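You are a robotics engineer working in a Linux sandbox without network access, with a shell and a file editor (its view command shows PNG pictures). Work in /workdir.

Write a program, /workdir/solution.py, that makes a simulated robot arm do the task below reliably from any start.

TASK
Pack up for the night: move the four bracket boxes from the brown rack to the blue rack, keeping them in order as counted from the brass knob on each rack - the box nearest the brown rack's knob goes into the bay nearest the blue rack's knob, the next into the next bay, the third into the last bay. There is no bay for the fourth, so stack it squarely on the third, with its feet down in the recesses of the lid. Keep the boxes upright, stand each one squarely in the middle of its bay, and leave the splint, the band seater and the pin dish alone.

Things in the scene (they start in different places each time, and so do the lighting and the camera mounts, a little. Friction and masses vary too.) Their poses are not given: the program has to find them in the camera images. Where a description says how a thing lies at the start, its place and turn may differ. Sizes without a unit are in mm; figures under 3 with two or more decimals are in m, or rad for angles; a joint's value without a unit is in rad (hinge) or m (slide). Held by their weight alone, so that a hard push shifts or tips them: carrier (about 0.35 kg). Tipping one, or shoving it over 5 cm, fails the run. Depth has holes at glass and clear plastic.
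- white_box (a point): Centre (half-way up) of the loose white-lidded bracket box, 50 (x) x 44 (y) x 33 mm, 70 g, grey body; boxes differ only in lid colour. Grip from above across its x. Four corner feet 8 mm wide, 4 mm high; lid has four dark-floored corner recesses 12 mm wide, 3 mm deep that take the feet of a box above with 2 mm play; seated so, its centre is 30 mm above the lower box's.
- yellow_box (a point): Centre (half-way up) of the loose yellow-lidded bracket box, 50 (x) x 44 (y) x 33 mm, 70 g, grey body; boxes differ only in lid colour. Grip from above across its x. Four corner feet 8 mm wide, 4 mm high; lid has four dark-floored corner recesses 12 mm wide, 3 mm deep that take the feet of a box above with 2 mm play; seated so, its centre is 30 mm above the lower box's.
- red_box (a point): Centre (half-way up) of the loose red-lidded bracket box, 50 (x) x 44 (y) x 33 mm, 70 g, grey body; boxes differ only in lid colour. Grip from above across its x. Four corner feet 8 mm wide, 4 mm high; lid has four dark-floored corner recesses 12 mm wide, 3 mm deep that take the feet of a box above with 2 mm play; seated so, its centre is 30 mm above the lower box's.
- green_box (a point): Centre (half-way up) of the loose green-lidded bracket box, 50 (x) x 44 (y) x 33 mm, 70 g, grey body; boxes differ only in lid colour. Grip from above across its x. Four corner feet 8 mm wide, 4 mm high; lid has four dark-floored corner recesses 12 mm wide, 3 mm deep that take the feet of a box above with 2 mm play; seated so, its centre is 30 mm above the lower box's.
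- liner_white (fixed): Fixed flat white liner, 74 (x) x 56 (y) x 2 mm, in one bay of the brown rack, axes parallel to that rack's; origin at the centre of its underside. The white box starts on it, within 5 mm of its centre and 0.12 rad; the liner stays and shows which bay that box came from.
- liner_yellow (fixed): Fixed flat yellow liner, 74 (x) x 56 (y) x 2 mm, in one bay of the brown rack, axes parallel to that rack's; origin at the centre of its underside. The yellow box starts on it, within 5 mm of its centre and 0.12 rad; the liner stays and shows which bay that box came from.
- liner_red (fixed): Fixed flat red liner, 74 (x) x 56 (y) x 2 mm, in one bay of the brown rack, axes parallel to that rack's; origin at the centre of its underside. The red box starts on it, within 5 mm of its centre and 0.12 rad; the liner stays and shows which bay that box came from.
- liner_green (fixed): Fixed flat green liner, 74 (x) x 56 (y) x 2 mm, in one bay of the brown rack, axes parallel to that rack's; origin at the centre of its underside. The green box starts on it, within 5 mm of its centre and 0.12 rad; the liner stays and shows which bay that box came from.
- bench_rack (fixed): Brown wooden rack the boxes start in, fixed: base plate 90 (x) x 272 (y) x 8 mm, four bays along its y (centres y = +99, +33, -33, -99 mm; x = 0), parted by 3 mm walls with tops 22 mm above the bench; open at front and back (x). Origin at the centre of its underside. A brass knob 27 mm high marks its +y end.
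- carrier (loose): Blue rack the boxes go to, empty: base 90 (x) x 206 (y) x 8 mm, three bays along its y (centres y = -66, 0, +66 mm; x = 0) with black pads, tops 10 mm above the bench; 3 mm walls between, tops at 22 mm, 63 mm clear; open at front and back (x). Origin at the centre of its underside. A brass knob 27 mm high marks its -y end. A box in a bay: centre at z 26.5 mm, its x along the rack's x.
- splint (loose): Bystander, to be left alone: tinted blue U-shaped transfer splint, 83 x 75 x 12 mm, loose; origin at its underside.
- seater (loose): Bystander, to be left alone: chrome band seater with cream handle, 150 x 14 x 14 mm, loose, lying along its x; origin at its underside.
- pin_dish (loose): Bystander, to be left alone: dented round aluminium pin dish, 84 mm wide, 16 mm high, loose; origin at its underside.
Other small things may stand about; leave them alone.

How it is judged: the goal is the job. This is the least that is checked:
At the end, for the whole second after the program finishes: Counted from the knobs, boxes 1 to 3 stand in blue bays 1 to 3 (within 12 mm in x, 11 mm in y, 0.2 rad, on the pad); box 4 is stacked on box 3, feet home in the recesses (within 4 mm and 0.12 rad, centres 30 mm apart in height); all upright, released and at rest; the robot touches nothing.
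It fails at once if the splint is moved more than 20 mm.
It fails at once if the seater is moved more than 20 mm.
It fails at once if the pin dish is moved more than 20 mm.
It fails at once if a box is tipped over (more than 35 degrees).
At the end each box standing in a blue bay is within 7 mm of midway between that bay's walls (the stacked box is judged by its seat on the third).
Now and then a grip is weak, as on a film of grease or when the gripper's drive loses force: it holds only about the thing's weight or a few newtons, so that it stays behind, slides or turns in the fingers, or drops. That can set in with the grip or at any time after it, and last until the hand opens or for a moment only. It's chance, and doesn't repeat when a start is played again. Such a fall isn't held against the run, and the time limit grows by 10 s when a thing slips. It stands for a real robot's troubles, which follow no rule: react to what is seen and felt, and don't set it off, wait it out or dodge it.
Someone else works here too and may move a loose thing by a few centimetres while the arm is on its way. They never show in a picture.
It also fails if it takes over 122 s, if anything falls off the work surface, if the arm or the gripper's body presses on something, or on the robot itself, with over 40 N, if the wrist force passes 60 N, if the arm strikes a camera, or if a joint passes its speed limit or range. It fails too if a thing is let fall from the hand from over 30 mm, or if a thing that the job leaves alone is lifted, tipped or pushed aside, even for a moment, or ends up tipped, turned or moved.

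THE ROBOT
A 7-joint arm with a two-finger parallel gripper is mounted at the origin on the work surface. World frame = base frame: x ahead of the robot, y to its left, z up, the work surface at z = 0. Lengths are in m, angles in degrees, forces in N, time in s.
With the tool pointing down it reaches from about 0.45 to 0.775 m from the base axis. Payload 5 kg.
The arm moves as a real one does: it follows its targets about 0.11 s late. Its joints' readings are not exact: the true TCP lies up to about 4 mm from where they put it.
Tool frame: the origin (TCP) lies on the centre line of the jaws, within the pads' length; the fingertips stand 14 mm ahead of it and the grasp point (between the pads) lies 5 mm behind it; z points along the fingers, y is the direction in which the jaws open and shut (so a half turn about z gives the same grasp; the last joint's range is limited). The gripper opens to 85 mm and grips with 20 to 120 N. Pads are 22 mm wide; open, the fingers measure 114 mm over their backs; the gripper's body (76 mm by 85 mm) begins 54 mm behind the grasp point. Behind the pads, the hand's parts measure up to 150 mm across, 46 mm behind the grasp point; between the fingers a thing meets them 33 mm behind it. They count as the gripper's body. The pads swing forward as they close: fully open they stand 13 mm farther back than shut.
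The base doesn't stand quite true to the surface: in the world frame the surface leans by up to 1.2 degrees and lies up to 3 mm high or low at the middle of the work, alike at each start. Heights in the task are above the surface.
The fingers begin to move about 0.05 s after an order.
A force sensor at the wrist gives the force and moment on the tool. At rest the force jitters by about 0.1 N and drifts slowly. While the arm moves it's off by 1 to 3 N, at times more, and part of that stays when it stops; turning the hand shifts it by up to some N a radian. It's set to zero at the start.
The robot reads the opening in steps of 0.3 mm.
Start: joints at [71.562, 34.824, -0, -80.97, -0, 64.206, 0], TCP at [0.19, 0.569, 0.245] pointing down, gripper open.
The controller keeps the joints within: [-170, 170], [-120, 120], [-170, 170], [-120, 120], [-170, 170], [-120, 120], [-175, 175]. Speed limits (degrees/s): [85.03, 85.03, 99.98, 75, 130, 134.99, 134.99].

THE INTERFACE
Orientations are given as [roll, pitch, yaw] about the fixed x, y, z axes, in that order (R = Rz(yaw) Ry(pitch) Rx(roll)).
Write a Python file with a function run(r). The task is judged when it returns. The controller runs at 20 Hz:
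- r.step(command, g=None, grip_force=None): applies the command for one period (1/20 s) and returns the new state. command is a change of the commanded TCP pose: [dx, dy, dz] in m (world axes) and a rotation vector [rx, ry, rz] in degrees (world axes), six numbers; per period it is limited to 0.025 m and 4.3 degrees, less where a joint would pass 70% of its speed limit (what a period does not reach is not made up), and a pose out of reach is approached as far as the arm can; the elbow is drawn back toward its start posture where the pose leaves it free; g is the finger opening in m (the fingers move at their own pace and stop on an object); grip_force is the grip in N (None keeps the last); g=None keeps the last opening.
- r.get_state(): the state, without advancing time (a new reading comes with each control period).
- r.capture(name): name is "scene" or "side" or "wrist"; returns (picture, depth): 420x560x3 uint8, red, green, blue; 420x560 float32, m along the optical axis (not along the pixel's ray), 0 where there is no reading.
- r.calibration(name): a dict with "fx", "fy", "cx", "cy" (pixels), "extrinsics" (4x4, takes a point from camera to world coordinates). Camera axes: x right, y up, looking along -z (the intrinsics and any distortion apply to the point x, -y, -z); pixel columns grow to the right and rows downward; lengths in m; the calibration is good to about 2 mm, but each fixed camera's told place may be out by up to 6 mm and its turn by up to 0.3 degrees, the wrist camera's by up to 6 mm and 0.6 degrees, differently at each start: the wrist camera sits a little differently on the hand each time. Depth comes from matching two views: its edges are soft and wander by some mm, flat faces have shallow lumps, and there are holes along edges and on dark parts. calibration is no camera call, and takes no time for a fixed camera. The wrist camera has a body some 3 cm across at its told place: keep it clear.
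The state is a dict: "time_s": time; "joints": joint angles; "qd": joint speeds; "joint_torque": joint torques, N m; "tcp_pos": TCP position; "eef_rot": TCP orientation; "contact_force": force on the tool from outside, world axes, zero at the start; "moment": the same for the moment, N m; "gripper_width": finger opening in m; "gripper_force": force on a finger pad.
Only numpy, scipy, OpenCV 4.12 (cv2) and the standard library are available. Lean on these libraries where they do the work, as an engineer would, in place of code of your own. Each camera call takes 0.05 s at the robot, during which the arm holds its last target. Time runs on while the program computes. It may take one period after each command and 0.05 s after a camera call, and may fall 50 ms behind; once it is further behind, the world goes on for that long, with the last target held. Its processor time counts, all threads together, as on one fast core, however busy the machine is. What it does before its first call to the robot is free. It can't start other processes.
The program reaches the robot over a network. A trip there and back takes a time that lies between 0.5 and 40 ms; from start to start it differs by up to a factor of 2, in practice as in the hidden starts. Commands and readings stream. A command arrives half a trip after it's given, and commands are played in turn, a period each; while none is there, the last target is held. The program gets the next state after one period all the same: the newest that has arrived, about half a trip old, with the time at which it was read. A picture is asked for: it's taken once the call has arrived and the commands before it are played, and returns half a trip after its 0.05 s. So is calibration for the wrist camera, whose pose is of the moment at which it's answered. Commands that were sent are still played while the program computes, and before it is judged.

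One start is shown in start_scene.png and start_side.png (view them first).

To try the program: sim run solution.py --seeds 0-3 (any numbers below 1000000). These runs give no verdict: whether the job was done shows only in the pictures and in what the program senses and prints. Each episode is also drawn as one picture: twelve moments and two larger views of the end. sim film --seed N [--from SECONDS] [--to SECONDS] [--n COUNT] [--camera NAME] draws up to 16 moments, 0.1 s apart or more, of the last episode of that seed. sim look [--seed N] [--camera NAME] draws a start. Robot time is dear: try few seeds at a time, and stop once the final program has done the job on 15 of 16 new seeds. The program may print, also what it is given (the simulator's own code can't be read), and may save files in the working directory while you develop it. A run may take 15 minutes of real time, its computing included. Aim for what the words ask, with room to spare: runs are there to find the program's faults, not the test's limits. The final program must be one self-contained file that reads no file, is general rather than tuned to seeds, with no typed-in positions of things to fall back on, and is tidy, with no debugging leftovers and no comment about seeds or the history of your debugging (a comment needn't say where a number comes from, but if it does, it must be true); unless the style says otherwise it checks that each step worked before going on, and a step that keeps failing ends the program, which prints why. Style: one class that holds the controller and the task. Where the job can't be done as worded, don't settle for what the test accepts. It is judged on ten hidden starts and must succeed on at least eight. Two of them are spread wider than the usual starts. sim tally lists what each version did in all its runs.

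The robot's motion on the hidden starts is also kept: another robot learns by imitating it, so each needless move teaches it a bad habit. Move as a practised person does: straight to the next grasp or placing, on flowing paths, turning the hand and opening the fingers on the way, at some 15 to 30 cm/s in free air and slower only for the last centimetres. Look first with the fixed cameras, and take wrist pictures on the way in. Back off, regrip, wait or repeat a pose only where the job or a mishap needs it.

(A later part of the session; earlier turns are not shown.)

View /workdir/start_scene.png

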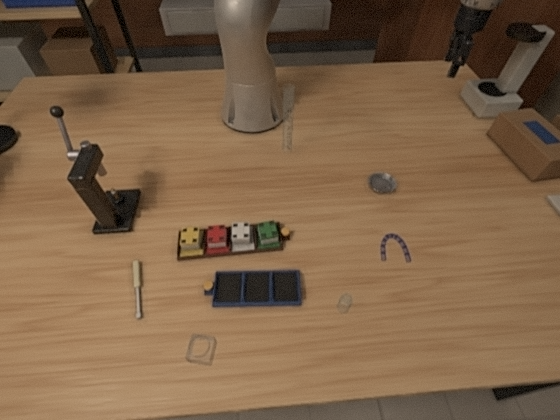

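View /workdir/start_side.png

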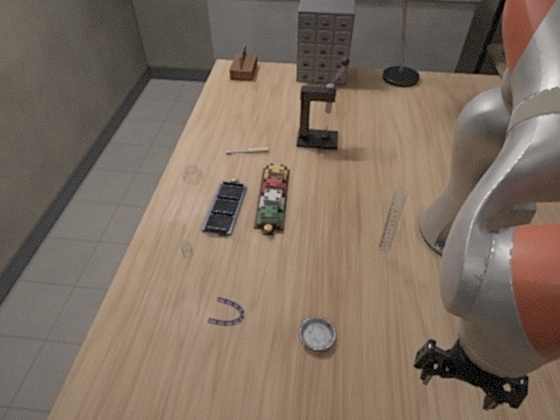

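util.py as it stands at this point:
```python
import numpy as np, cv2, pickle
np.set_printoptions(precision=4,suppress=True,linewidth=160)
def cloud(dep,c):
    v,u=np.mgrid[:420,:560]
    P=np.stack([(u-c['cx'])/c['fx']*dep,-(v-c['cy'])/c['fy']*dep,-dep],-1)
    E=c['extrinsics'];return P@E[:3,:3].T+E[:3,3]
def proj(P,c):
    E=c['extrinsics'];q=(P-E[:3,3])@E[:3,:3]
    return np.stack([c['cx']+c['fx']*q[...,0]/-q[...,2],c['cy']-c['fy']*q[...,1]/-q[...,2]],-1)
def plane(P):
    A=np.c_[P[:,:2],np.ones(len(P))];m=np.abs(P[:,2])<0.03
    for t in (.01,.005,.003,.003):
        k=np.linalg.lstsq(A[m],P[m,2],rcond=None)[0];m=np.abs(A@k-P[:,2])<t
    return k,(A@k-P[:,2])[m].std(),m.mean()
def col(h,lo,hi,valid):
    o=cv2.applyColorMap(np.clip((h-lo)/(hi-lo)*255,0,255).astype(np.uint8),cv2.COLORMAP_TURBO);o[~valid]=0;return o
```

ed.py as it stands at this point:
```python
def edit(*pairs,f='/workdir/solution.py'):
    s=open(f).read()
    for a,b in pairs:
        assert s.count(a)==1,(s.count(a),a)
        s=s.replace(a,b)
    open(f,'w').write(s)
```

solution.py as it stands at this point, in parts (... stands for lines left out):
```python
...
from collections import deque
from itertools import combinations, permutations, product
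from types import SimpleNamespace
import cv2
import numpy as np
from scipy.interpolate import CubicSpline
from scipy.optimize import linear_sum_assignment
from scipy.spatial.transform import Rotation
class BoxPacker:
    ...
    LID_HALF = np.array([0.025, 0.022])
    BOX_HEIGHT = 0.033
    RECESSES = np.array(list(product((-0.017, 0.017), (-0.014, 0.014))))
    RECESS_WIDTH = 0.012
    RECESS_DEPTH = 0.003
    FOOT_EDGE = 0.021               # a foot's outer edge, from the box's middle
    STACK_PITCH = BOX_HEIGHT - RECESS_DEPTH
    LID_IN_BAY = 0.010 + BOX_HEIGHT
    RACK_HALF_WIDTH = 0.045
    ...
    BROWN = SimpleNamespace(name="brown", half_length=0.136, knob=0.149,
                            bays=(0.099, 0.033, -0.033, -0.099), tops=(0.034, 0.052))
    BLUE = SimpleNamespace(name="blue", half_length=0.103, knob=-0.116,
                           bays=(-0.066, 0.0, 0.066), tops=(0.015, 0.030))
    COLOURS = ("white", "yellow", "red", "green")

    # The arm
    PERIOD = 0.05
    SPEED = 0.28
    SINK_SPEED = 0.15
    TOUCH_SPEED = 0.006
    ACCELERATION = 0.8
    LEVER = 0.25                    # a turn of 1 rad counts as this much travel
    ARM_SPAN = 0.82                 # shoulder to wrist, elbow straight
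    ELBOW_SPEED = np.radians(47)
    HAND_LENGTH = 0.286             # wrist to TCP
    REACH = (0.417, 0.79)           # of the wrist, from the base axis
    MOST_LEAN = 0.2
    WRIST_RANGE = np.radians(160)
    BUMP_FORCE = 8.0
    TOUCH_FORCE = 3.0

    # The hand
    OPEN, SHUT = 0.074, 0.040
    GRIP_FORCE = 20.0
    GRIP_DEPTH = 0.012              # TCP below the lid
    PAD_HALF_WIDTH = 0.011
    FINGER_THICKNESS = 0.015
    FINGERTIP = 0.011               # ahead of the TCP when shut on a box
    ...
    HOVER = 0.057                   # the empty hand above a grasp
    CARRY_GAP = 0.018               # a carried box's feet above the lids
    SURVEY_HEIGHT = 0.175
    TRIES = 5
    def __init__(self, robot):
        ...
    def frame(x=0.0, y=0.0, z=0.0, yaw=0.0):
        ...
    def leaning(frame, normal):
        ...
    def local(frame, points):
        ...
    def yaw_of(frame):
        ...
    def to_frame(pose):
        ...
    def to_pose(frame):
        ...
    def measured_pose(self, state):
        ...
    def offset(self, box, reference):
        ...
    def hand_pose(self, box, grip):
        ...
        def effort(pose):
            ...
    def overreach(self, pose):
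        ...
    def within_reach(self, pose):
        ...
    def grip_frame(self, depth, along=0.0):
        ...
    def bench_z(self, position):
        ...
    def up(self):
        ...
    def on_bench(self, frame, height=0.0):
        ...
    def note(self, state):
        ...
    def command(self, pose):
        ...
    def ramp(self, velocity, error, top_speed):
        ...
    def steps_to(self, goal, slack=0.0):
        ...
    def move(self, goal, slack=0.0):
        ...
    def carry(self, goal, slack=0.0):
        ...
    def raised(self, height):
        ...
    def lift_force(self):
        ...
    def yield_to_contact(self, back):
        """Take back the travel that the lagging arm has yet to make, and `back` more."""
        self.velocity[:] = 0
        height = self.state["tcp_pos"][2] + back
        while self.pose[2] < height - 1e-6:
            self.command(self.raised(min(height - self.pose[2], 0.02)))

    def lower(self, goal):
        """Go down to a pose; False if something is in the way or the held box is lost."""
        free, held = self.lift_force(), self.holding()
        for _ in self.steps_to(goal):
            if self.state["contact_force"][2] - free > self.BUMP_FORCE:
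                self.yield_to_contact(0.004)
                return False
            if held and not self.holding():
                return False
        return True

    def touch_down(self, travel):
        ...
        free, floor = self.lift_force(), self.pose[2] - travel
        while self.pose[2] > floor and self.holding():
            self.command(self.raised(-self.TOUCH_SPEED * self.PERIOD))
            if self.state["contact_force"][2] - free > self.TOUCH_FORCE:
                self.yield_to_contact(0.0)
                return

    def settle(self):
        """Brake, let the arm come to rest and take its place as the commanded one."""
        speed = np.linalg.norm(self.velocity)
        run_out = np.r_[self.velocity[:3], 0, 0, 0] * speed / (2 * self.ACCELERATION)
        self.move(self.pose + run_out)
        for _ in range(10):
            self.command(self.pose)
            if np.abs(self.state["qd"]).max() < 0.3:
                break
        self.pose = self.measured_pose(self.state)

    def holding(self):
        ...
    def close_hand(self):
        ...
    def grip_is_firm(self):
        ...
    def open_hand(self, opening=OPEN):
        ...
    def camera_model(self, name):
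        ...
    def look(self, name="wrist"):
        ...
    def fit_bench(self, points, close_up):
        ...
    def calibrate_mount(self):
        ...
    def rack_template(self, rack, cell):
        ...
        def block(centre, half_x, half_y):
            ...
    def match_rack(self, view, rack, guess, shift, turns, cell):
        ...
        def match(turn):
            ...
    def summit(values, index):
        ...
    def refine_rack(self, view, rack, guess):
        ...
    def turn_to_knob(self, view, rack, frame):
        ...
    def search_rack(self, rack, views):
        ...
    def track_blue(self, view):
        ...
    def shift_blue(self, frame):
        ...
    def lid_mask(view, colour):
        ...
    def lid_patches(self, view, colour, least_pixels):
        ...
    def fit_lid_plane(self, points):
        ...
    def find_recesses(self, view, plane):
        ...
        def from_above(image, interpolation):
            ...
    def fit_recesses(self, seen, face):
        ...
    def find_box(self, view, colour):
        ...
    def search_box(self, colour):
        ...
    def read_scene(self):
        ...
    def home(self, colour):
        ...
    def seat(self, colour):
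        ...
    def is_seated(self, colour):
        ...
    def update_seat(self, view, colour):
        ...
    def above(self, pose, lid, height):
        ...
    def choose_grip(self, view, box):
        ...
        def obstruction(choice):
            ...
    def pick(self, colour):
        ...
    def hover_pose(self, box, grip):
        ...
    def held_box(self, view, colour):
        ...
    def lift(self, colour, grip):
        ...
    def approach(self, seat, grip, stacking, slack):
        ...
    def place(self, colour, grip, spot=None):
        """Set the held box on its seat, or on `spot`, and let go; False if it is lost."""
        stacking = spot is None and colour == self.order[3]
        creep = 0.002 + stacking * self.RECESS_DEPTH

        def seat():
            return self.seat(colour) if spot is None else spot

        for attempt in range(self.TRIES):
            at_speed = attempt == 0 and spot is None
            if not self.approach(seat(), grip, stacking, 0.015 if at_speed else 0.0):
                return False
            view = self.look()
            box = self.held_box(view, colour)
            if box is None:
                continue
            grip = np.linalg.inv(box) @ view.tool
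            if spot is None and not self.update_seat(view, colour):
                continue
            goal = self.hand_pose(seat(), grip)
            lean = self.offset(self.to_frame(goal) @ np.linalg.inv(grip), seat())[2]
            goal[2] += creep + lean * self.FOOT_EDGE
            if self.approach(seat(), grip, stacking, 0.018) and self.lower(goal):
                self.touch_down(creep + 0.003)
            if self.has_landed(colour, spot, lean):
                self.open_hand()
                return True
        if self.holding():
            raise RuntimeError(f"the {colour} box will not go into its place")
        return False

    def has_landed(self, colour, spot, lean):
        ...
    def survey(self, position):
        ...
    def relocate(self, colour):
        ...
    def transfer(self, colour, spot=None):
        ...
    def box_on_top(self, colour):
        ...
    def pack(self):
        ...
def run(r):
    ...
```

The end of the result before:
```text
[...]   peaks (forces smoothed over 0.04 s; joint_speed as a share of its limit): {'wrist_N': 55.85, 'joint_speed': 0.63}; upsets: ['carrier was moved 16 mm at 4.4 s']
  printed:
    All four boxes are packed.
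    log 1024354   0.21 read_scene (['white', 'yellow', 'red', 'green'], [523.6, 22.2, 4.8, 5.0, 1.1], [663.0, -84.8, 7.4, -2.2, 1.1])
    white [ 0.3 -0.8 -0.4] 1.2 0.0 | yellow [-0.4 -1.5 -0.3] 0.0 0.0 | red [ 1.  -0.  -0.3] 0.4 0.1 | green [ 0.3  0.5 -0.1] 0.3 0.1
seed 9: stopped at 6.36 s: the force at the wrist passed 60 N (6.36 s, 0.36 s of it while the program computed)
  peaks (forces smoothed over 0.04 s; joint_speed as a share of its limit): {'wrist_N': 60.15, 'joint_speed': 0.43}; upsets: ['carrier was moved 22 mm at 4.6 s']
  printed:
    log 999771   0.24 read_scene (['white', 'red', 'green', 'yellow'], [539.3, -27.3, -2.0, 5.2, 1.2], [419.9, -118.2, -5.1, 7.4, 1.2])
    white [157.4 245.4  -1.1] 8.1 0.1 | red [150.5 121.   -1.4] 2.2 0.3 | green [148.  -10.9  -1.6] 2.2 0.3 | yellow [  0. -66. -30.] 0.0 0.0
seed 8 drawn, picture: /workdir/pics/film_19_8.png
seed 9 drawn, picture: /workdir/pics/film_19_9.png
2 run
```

```bash
cd /workdir; cat > a4.py <<'E'
from util import *
import glob
def S(k): return [e[2] for e in pickle.load(open('data/r_%s.pkl'%k,'rb')) if e[0] in('step','get_state')]
for k,t,c in (('1010785',3.1,(.702,.055,0)),('1010581',2.2,(.53,.033,0)),('1024354',4.4,(.663,-.085,0)),('999771',4.6,(.42,-.118,0))):
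    s=min(S(k),key=lambda s:abs(s['time_s']-t));print(k,np.linalg.norm(s['tcp_pos']-c))
s=S('1024354')
for i,x in enumerate(s):
    if x['time_s']<12 and max(y['contact_force'][2] for y in s[max(0,i-2):i+3])>20:print('%.2f'%x['time_s'],x['tcp_pos'],x['contact_force'].round(1),round(x['gripper_force'],1),round(x['gripper_width'],4))
for f in glob.glob('data/r_*.pkl'):
    s=S(f[7:-4]);print(f,np.array([x['joints'] for x in s]).min(0)[3].round(1),np.abs([x['joints'] for x in s]).max(0).round(0),[(round(x['time_s'],2),round(x['gripper_force'])) for a,x in zip(s,s[1:]) if x['gripper_width']<.0505 and a['gripper_force']>15 and 0<x['gripper_force']<15])
E
python3 a4.py
```

```text
1010785 0.20479194624938038
1010581 0.29536871944679316
1024354 0.19444383141006052
999771 0.20576082550463215
5.65 [ 0.6666 -0.1408  0.0379] [-0.1 -0.6 -2.4] 21.3 0.0497
5.70 [ 0.6665 -0.1407  0.033 ] [ 0.5 -0.3 -2.9] 21.3 0.0497
5.75 [ 0.6667 -0.1408  0.0306] [-10.9   1.   55.6] 28.3 0.0497
5.80 [ 0.6671 -0.1409  0.0302] [-15.6   2.2  56.4] 28.5 0.0497
5.87 [ 0.6672 -0.141   0.0306] [-5.7  0.3 23.7] 24.6 0.0497
5.92 [ 0.6671 -0.1409  0.0309] [-2.  -0.5 13.4] 23.3 0.0497
5.97 [ 0.6669 -0.1409  0.0308] [ 0.7 -0.5 -0. ] 0.0 0.0531
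9.93 [ 0.6713 -0.075   0.0441] [ 0.9  0.1 -0.4] 23.3 0.0497
9.97 [ 0.6712 -0.075   0.0369] [ 0.6 -0.6 -1.5] 23.3 0.0497
10.03 [ 0.6711 -0.075   0.0307] [-5.   0.6 47.2] 30.5 0.0497
10.07 [ 0.6715 -0.0751  0.0276] [-14.4   0.7  63.4] 33.5 0.0497
10.14 [ 0.6712 -0.0751  0.0287] [ 0.6  0.4 -2.7] 26.5 0.0497
10.19 [ 0.6712 -0.075   0.0322] [ 0.4 -0.1  1. ] 26.5 0.0497
data/r_999771.pkl -112.7 [ 72.  47.   3. 113.   2.  64. 122.] []
data/r_991891.pkl -114.6 [ 72.  57.   2. 115.   2.  64.  91.] []
data/r_1024354.pkl -106.6 [ 72.  60.   1. 107.   1.  64. 101.] []
data/r_993920.pkl -99.9 [ 72.  66.   1. 100.   1.  71.  93.] []
data/r_984684.pkl -118.3 [ 72.  56.   2. 118.   3.  64.  80.] []
data/r_1010581.pkl -103.5 [ 72.  60.   2. 103.   2.  64.  97.] [(4.22, 5)]
data/r_998486.pkl -115.6 [ 72.  60.   3. 116.   2.  64.  98.] [(4.7, 11)]
data/r_995545.pkl -118.8 [ 72.  51.   3. 119.   3.  64. 104.] []
data/r_1010785.pkl -110.7 [ 72.  68.   2. 111.   2.  73. 100.] []
data/r_1007249.pkl -115.5 [ 72.  53.   1. 116.   1.  64. 102.] []
```

```bash
cd /workdir; python3 - <<'E'
from ed import edit
s=open('solution.py').read()
def between(a,b): i=s.index(a);return s[i:s.index(b,i)]
edit(
('    TOUCH_SPEED = 0.006\n','    CREEP_SPEED, TOUCH_SPEED = 0.011, 0.005\n    CREEP_GAP = 0.009\n'),
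(between('    def lower(','    def settle('),
'''    def lower(self, goal, until=lambda: False):
        """Go down to a pose, or until told to stop; False if something is in the way."""
        free = self.lift_force()
        for _ in self.steps_to(goal):
            if self.state["contact_force"][2] - free > self.BUMP_FORCE:
                self.yield_to_contact(0.004)
                return False
            if until():
                break
        return True

    def set_down(self, goal):
        """Lower the held box to a pose, creeping at the end until it bears on something.

        The arm is stiff, and a box that has slid in the fingers lands early. Once the
        grip falters, the creep therefore covers all that the box could have slid.
        """
        if not self.lower(goal + [0, 0, self.CREEP_GAP, 0, 0, 0], lambda: not self.grip_is_firm()):
            return
        if self.holding() and not self.grip_is_firm():
            gap = min(self.pose[2] - goal[2], self.GRIP_DEPTH + self.FINGERTIP)
            if not self.lower(goal + [0, 0, gap, 0, 0, 0], lambda: not self.holding()):
                return
        # In a weak grip the box gives way without any force to feel, hence the floor.
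        free, floor = self.lift_force(), goal[2] - 0.002
        while self.pose[2] > floor and self.holding():
            speed = self.CREEP_SPEED if self.pose[2] > goal[2] + 0.0015 else self.TOUCH_SPEED
            self.command(self.raised(-speed * self.PERIOD))
            if self.state["contact_force"][2] - free > self.TOUCH_FORCE:
                self.yield_to_contact(0.0)
                return

'''),
('        creep = 0.002 + stacking * self.RECESS_DEPTH\n',''),
('''            goal[2] += creep + lean * self.FOOT_EDGE
            if self.approach(seat(), grip, stacking, 0.018) and self.lower(goal):
                self.touch_down(creep + 0.003)
''','''            goal[2] += lean * self.FOOT_EDGE
            if self.approach(seat(), grip, stacking, 0.018):
                self.set_down(goal)
'''),
('    TOUCH_FORCE = 3.0','    TOUCH_FORCE = 3.5'))
E
cat > inj_drop.py <<'E'

# fault: let one box go part-way through its carry, then shut the fingers again
_app=BoxPacker.approach
def _a(self,seat,grip,stacking,slack):
    if not hasattr(self,'plan'):
        g=np.random.default_rng(int(self.blue[0,3]*1e6)); self.plan={k:g.uniform(.05,.9) for k in g.choice(4,2,replace=False)}; print('drops',self.plan)
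    k=len(self.packed)
    if k in self.plan and slack==0.015:
        fr=self.plan.pop(k); d0=np.hypot(*(seat[:2,3]-self.pose[:2])); step=self.robot.step; n=[0]
        def bad(c,g,f):
            if n[0] or np.hypot(*(seat[:2,3]-self.pose[:2]))<max(d0*(1-fr),.03): n[0]+=1
            if 0<n[0]<=5: g=.053
            if n[0]>5: del self.robot.step
            return step(c,g,f)
        self.robot.step=bad
    return _app(self,seat,grip,stacking,slack)
BoxPacker.approach=_a
E
cat solution.py inj_drop.py devtail.py > fault_drop.py; sim run fault_drop.py --seeds 10-11
```

```text
seed 10: stopped at 0.00 s: the program stopped with an error, or used up its computing time (0.0 s)
  peaks (forces smoothed over 0.04 s; joint_speed as a share of its limit): {'wrist_N': 0.0, 'joint_speed': 0.0}
  printed:
    Traceback (most recent call last):
      File "/workdir/fault_drop.py", line 954, in run
        for n in ('lower','close_hand','lift','place','touch_down'): wrap(n,lambda s,a,o:(o,(s.state['tcp_pos']*1000).round(1).tolist()))
                                                                     ~~~~^^^^^^^^^^^^^^^^^^^^^^^^^^^^^^^^^^^^^^^^^^^^^^^^^^^^^^^^^^^^^^^^
      File "/workdir/fault_drop.py", line 943, in wrap
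        f=saved[name]=getattr(BoxPacker,name)
                      ~~~~~~~^^^^^^^^^^^^^^^^
    AttributeError: type object 'BoxPacker' has no attribute 'touch_down'
seed 11: stopped at 0.00 s: the program stopped with an error, or used up its computing time (0.0 s)
  peaks (forces smoothed over 0.04 s; joint_speed as a share of its limit): {'wrist_N': 0.0, 'joint_speed': 0.0}
  printed:
    Traceback (most recent call last):
      File "/workdir/fault_drop.py", line 954, in run
        for n in ('lower','close_hand','lift','place','touch_down'): wrap(n,lambda s,a,o:(o,(s.state['tcp_pos']*1000).round(1).tolist()))
                                                                     ~~~~^^^^^^^^^^^^^^^^^^^^^^^^^^^^^^^^^^^^^^^^^^^^^^^^^^^^^^^^^^^^^^^^
      File "/workdir/fault_drop.py", line 943, in wrap
        f=saved[name]=getattr(BoxPacker,name)
                      ~~~~~~~^^^^^^^^^^^^^^^^
    AttributeError: type object 'BoxPacker' has no attribute 'touch_down'
2 run
```

```bash
cd /workdir; sed -i "s/'touch_down'/'set_down'/" devtail.py; cat solution.py inj_drop.py devtail.py > fault_drop.py; sim run fault_drop.py --seeds 10-11
```

```text
seed 10: ran (32.37 s, 0.41 s of it while the program computed)
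  peaks (forces smoothed over 0.04 s; joint_speed as a share of its limit): {'wrist_N': 10.49, 'joint_speed': 0.63}
  printed:
    drops {np.int64(1): 0.7649414147371922, np.int64(3): 0.5152446328763608}
    The yellow box has left the fingers.
    The red box has left the fingers.
    All four boxes are packed.
    log 995595   0.21 read_scene (['green', 'yellow', 'white', 'red'], [563.4, -73.2, -6.4, -6.3, 0.7], [715.1, -37.0, -4.6, 5.6, 0.7])
    green [-0.6  0.1 -0.3] 0.5 0.0 | yellow [-0.5 -0.1 -0.2] 0.2 0.0 | white [-0.4 -0.5 -0.2] 0.2 0.0 | red [-0.9  0.5 -0. ] 0.5 0.0
seed 11: ran (14.17 s, 0.4 s of it while the program computed)
  peaks (forces smoothed over 0.04 s; joint_speed as a share of its limit): {'wrist_N': 9.17, 'joint_speed': 0.63}
  printed:
    drops {np.int64(1): 0.754528110139459, np.int64(3): 0.5307127924202699}
    The white box has left the fingers.
    Stopped: the white box is not to be seen standing upright.
    log 986812   0.23 read_scene (['green', 'white', 'red', 'yellow'], [512.2, -5.8, 1.5, -7.7, 1.3], [663.6, -28.4, 4.9, -6.5, 1.3])
    green [-0.5 -0.9 -0.3] 0.1 0.0 | white [-154.2  -28.    -0.6] 5.8 0.0 | red [-153.6  -93.8   -0.2] 5.5 0.0 | yellow [  2.  -66.9 -30. ] 2.9 0.0
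seed 10 drawn, picture: /workdir/pics/film_23_10.png
seed 11 drawn, picture: /workdir/pics/film_23_11.png
2 run
```

```bash
cd /workdir; sed -n '22,200p' data/r_995595.txt | grep -v is_seated| cut -c1-120; python3 plot.py 995595 9 28; cp pics/m.png pics/m2.png; python3 plot.py 986812 8 14; sim film --seed 11 --from 9.6 --to 11.1 --n 12 --camera wrist
```

View /workdir/pics/m.png

View /workdir/pics/m2.png

```text
  9.38 find_box ('yellow', [564.4, -46.9, 62.8, 171.3, 0.5], [0.2, -0.1, -11.9, -90.4, 180.0])
  9.38 lift (np.True_, [564.7, -47.1, 59.4])
 10.24 find_box ('yellow', [687.2, -46.6, 51.7, 3.3, 0.5], [0.0, -0.2, 30.3, 89.8, 179.9])
 10.24 refine_rack [714.5, -46.6, 0.6, 6.1, 0.5]
 10.56 place (False, [706.7, -46.6, 102.6])
 11.32 find_box ('yellow', [641.4, -51.8, 32.9, 3.1, 0.5], [0.7, -66.0, 95.8, 92.1, 179.9])
 11.94 find_box ('green', [720.4, -112.0, 42.8, 5.7, 0.5], [-66.9, 67.7, 132.0, 89.4, 179.6])
 11.94 find_box ('yellow', [641.2, -51.7, 32.3, 3.0, 0.5], [0.4, -5.9, 142.4, 92.1, 179.6])
 11.94 find_box ('white', [557.3, -115.0, 41.6, -3.4, 0.5], [-55.2, -95.1, 133.1, 98.5, 179.6])
 11.94 find_box ('red', None, None)
 11.94 refine_rack [714.1, -46.7, 0.1, 5.9, 0.5]
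 12.61 find_box ('yellow', [641.6, -51.4, 32.4, 3.1, 0.5], [0.3, -0.4, 77.9, 89.9, 180.0])
 12.61 choose_grip ([0.0, 0.0, -5.0], 0.074)
 13.16 lower (True, [641.6, -51.4, 33.7])
 13.41 close_hand (True, [641.6, -51.4, 27.5])
 13.82 find_box ('yellow', [641.4, -51.2, 63.3, -176.7, 0.5], [0.1, -0.1, -5.1, -90.2, 180.0])
 13.82 lift (np.True_, [641.7, -51.4, 67.3])
 14.34 find_box ('yellow', [690.4, -48.1, 94.6, -174.9, 0.5], [0.2, -0.1, -5.0, -90.2, 180.0])
 14.34 refine_rack [714.5, -46.5, 0.7, 6.0, 0.5]
 14.79 lower (True, [714.5, -46.6, 53.0])
 15.89 set_down (None, [714.8, -46.6, 38.7])
 15.96 find_box ('yellow', [714.6, -46.5, 43.7, -174.0, 0.5], [0.2, -0.2, -5.1, -90.1, 180.0])
 15.96 refine_rack [714.7, -46.5, 1.0, 6.0, 0.5]
 16.06 place (True, [714.7, -46.6, 38.8])
 17.22 find_box ('white', [559.0, -113.6, 41.3, -3.3, 0.5], [-10.3, -24.1, 46.2, 91.4, 180.0])
 17.22 choose_grip ([0.0, 0.0, -12.0], 0.074)
 17.77 lower (True, [559.0, -113.6, 35.6])
 18.02 close_hand (True, [559.0, -113.6, 29.3])
 18.38 find_box ('white', [558.7, -113.9, 62.5, 177.0, 0.5], [-0.4, -0.1, -11.9, -90.3, 180.0])
 18.38 lift (np.True_, [559.1, -113.6, 59.2])
 19.35 find_box ('white', [689.1, 2.0, 93.6, -174.9, 0.5], [-0.4, -0.1, -11.9, -90.3, 179.9])
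 19.35 refine_rack [715.1, -46.6, 0.9, 6.0, 0.5]
 19.80 lower (True, [708.2, 19.4, 45.6])
 20.95 set_down (None, [708.5, 19.5, 31.8])
 21.02 find_box ('white', [708.3, 19.1, 43.7, -174.0, 0.5], [-0.4, -0.1, -11.9, -90.3, 179.9])
 21.02 refine_rack [715.1, -46.8, 1.2, 5.9, 0.5]
 21.12 place (True, [708.4, 19.4, 32.0])
 22.48 find_box ('red', [549.4, -181.8, 41.0, -3.8, 0.5], [-35.2, -19.7, 46.5, 88.9, 179.7])
 22.48 choose_grip ([0.0, 0.0, -12.0], 0.074)
 23.03 lower (True, [549.5, -181.7, 35.6])
 23.28 close_hand (True, [549.5, -181.7, 29.0])
 23.65 find_box ('red', [549.1, -181.6, 62.2, 176.4, 0.5], [0.2, -0.1, -11.9, -90.2, 180.0])
 23.65 lift (np.True_, [549.5, -181.8, 58.8])
 24.65 place (False, [682.8, -30.0, 87.8])
 25.47 find_box ('red', None, None)
 26.18 find_box ('green', [721.1, -112.1, 43.8, 5.8, 0.5], [-117.0, -2.9, 128.5, 89.5, 179.5])
 26.18 find_box ('yellow', [714.4, -46.9, 43.7, 5.9, 0.5], [-51.5, -3.7, 128.5, 89.4, 179.5])
 26.18 find_box ('white', [707.0, 18.7, 43.6, -174.2, 0.5], [14.5, -4.9, 128.6, -90.5, 179.5])
 26.18 find_box ('red', [638.7, -82.3, 34.8, -161.9, 5.6], [-79.7, -82.2, 137.4, -102.9, 174.4])
 26.18 refine_rack [714.8, -46.1, 0.9, 6.0, 0.5]
 26.90 find_box ('red', [638.7, -81.8, 34.2, 18.5, 3.9], [-13.3, -11.0, 70.3, 87.2, 179.2])
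 26.90 choose_grip ([0.0, 0.0, -5.0], 0.074)
 27.40 lower (True, [638.3, -81.8, 36.7])
 27.65 close_hand (True, [638.3, -81.8, 29.2])
 28.07 find_box ('red', [638.5, -81.8, 64.7, -161.2, 4.0], [0.0, -0.1, -4.9, -90.2, 179.9])
 28.07 lift (np.True_, [638.4, -81.8, 68.6])
 28.73 find_box ('red', [692.3, -18.3, 99.4, -170.7, 0.5], [0.0, -0.1, -4.8, -90.5, 179.0])
 28.73 find_box ('white', [707.5, 19.0, 43.6, 5.8, 0.5], [34.3, 21.1, 50.9, 92.9, 179.0])
 28.98 lower (True, [706.9, 11.2, 84.6])
 30.03 set_down (None, [707.5, 19.0, 69.1])
 30.10 find_box ('red', [707.4, 18.9, 73.9, -174.2, 0.5], [0.0, -0.2, -4.9, -90.5, 179.0])
 30.20 place (True, [707.4, 18.9, 69.2])
 30.97 find_box ('green', [721.2, -112.3, 43.7, -174.4, 0.5], [-102.3, 0.9, 127.2, -90.3, 179.5])
 30.97 find_box ('yellow', [714.2, -47.0, 43.7, 5.9, 0.5], [-36.6, -0.1, 127.3, 89.4, 179.5])
 30.97 find_box ('white', None, None)
 30.97 find_box ('red', [706.1, 18.8, 73.6, 5.5, 0.5], [29.6, -2.1, 97.4, 89.8, 179.5])
 30.97 refine_rack [714.8, -46.8, 0.9, 6.2, 0.5]
picture: /workdir/pics/part_0_11.png
```

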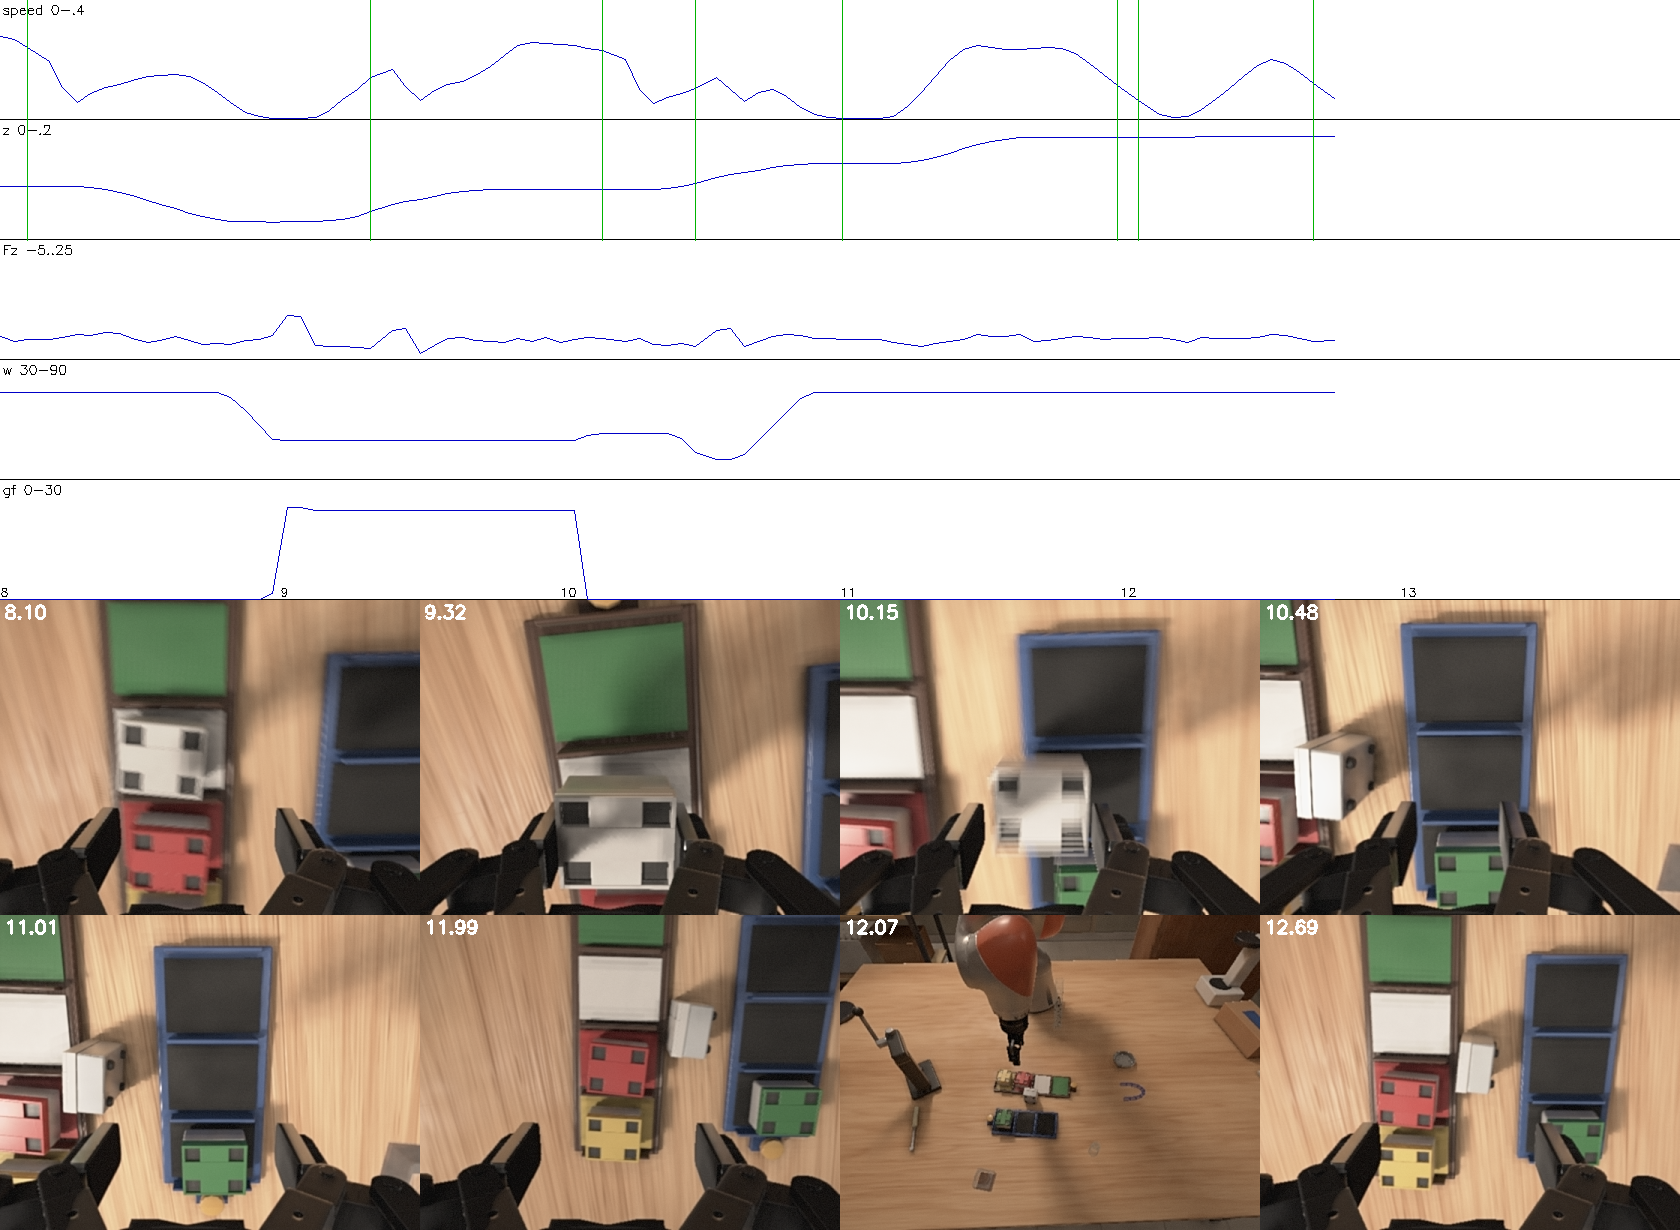

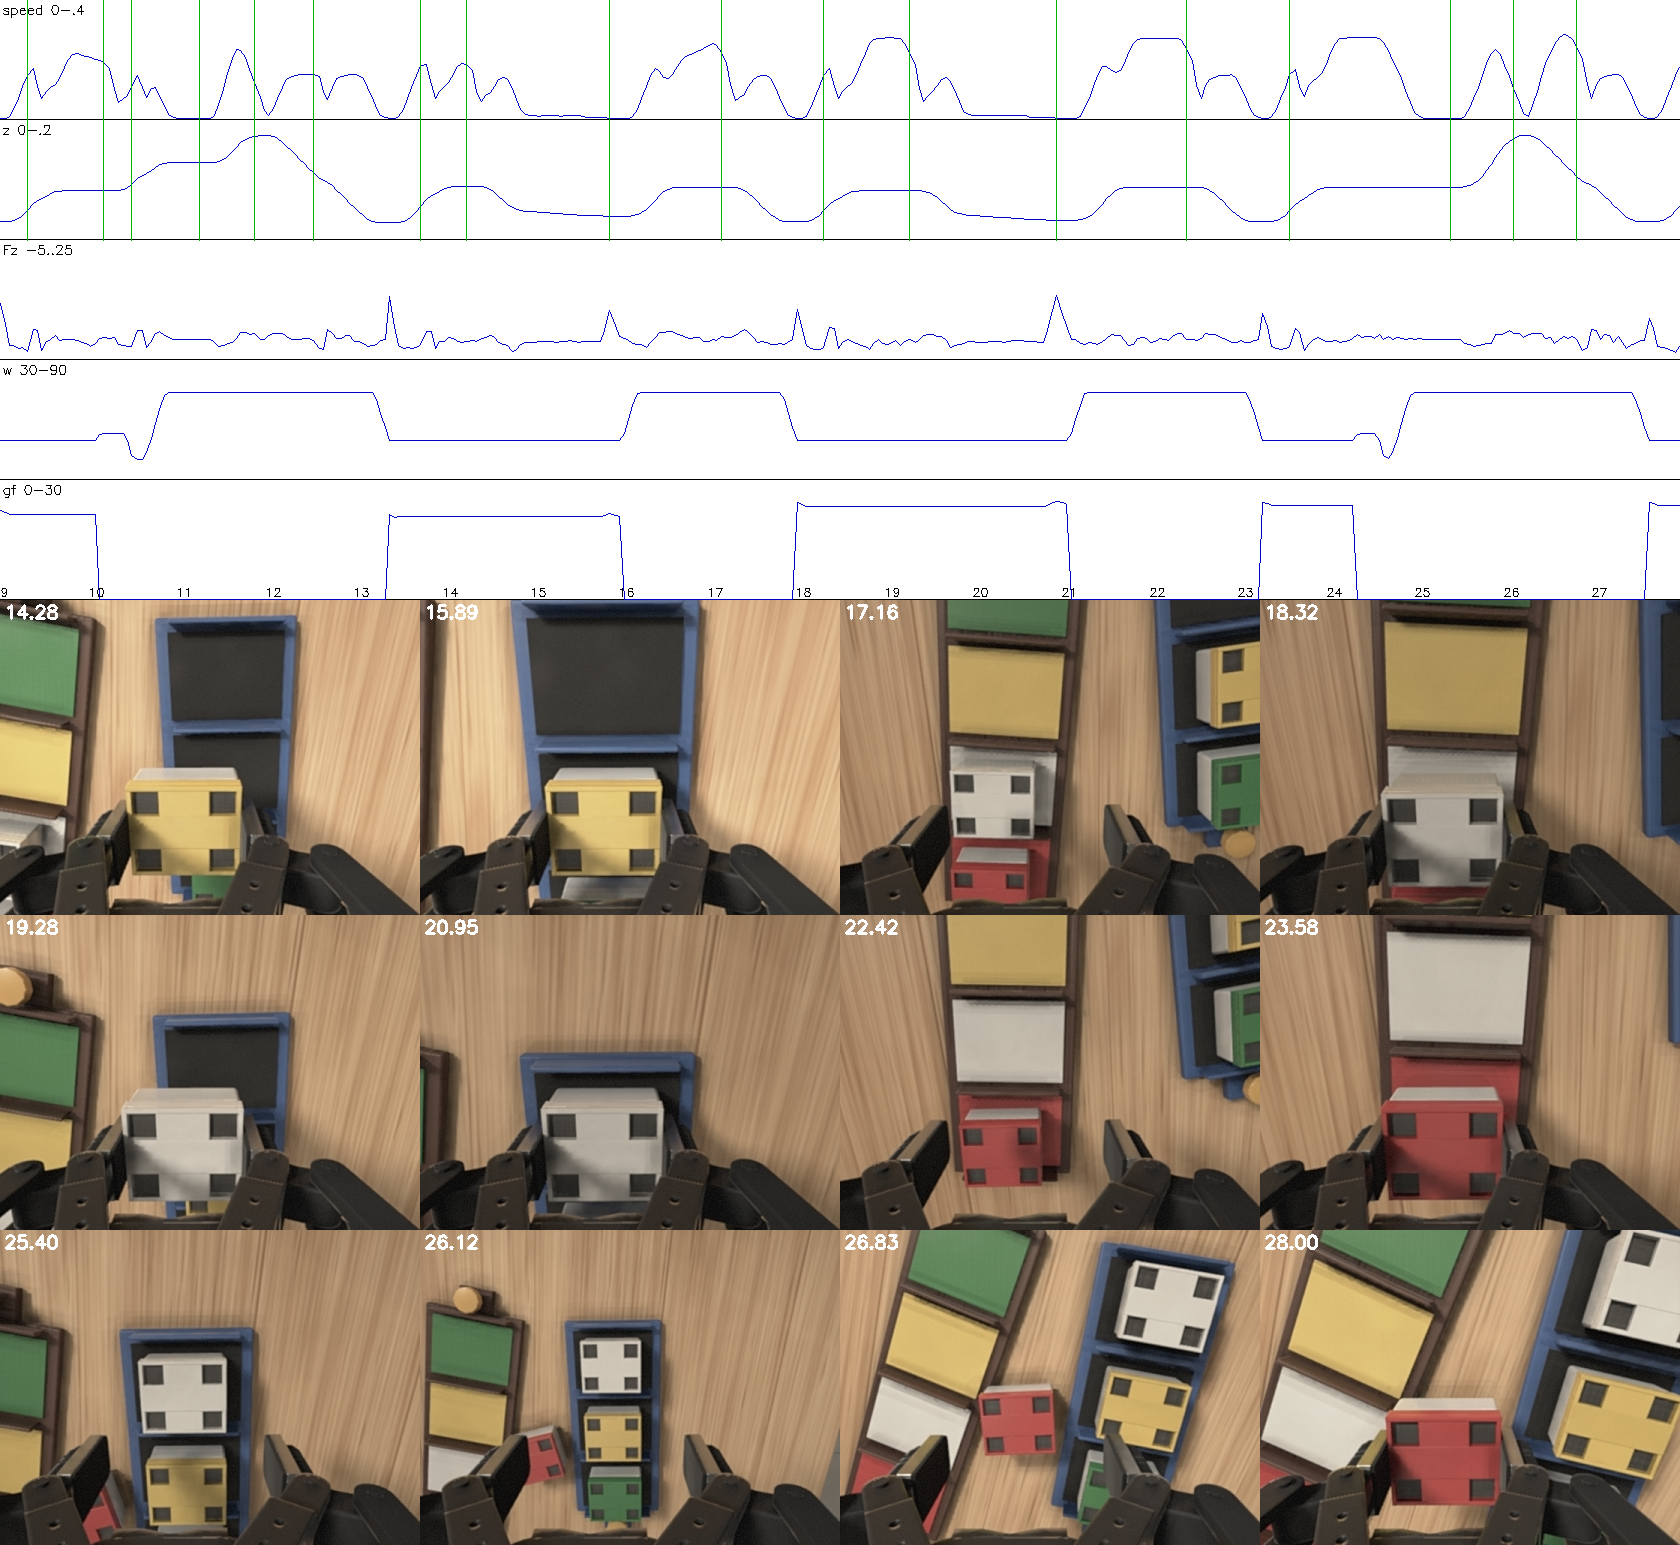

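```bash
cd /workdir; sed -n 4,26p data/r_986812.txt | cut -c1-120; cat > a5.py <<'E'
import glob,numpy as np,re
for f in sorted(glob.glob('data/r_*.txt')):
    L=open(f).read().split('\n');o=eval([l for l in L if 'read_scene' in l][0].split('read_scene')[1])[0]
    E=[(i,eval(l.split('find_box')[1])) for i,l in enumerate(L) if "find_box ('%s'"%o[2] in l];E=[e for e in E if e[1][1]]
    for (i,a),(j,b) in zip(E,E[1:]):
        if 'down' in L[i-1] and o[3] in L[j-1]:print(f,np.round(np.subtract(b[1],a[1])[:3],1),round((b[1][3]-a[1][3]+90)%180-90,1))
E
python3 a5.py
```

```text
  2.86 find_box ('green', [531.0, 90.3, 41.6, 177.4, 1.3], [-22.1, 23.6, 55.0, -95.7, 179.9])
  2.86 choose_grip ([0.0, 0.0, -12.0], 0.074)
  3.41 lower (True, [531.2, 90.3, 34.6])
  3.71 close_hand (True, [531.4, 90.4, 29.8])
  4.09 find_box ('green', [531.1, 92.7, 64.2, 176.9, 1.3], [2.4, -0.0, -11.8, -89.5, 180.0])
  4.09 lift (np.True_, [531.4, 90.3, 60.7])
  5.12 find_box ('green', [639.7, -66.8, 97.0, 173.6, 1.2], [2.4, -0.0, -11.8, -89.5, 179.9])
  5.12 refine_rack [668.8, -28.8, 0.3, -6.4, 1.2]
  5.57 lower (True, [661.5, -96.7, 48.4])
  6.77 set_down (None, [661.6, -96.6, 31.1])
  6.85 find_box ('green', [661.7, -94.3, 43.0, 173.6, 1.3], [2.3, 0.0, -11.8, -89.5, 179.9])
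  6.85 refine_rack [668.3, -29.1, 0.2, -6.4, 1.3]
  6.85 is_seated (np.True_, 'green [ 0.6  0.6 -0.3] 0.0 0.0')
  7.00 place (True, [661.6, -96.7, 31.2])
  8.18 find_box ('white', [517.3, 30.9, 40.7, -13.4, 1.3], [18.7, -24.7, 48.4, 96.0, 179.9])
  8.18 choose_grip ([0.0, 0.0, -12.0], 0.074)
  8.72 lower (True, [517.5, 30.9, 37.6])
  9.03 close_hand (True, [517.6, 30.9, 28.8])
  9.40 find_box ('white', [517.1, 30.9, 62.4, 166.5, 1.3], [-0.0, -0.0, -12.4, -90.0, 179.9])
  9.40 lift (np.True_, [517.5, 30.9, 58.6])
 10.23 find_box ('white', [640.4, -19.5, 55.0, 167.2, 1.3], [-2.1, 0.9, 28.9, -85.0, 180.0])
 10.23 refine_rack [670.8, -29.7, 0.6, -6.3, 1.3]
 10.56 place (False, [660.7, -25.9, 104.1])
data/r_1007249.txt [-0.5  0.2  0. ] -0.2
data/r_1010581.txt [-0.9 -0.4  0.1] -0.1
data/r_1010785.txt [1.8 1.3 0. ] 0.0
data/r_1024354.txt [0.7 0.  0.2] 0.3
data/r_984684.txt [-0.6 -0.5 -0.2] -0.1
data/r_991891.txt [-1.   0.  -0.5] 0.0
data/r_993920.txt [-0.7 -0.2 -0.3] -0.2
data/r_995545.txt [-1.7  1.2 -0.1] -0.2
data/r_998486.txt [-0.4 -0.2 -0.3] 0.0
```

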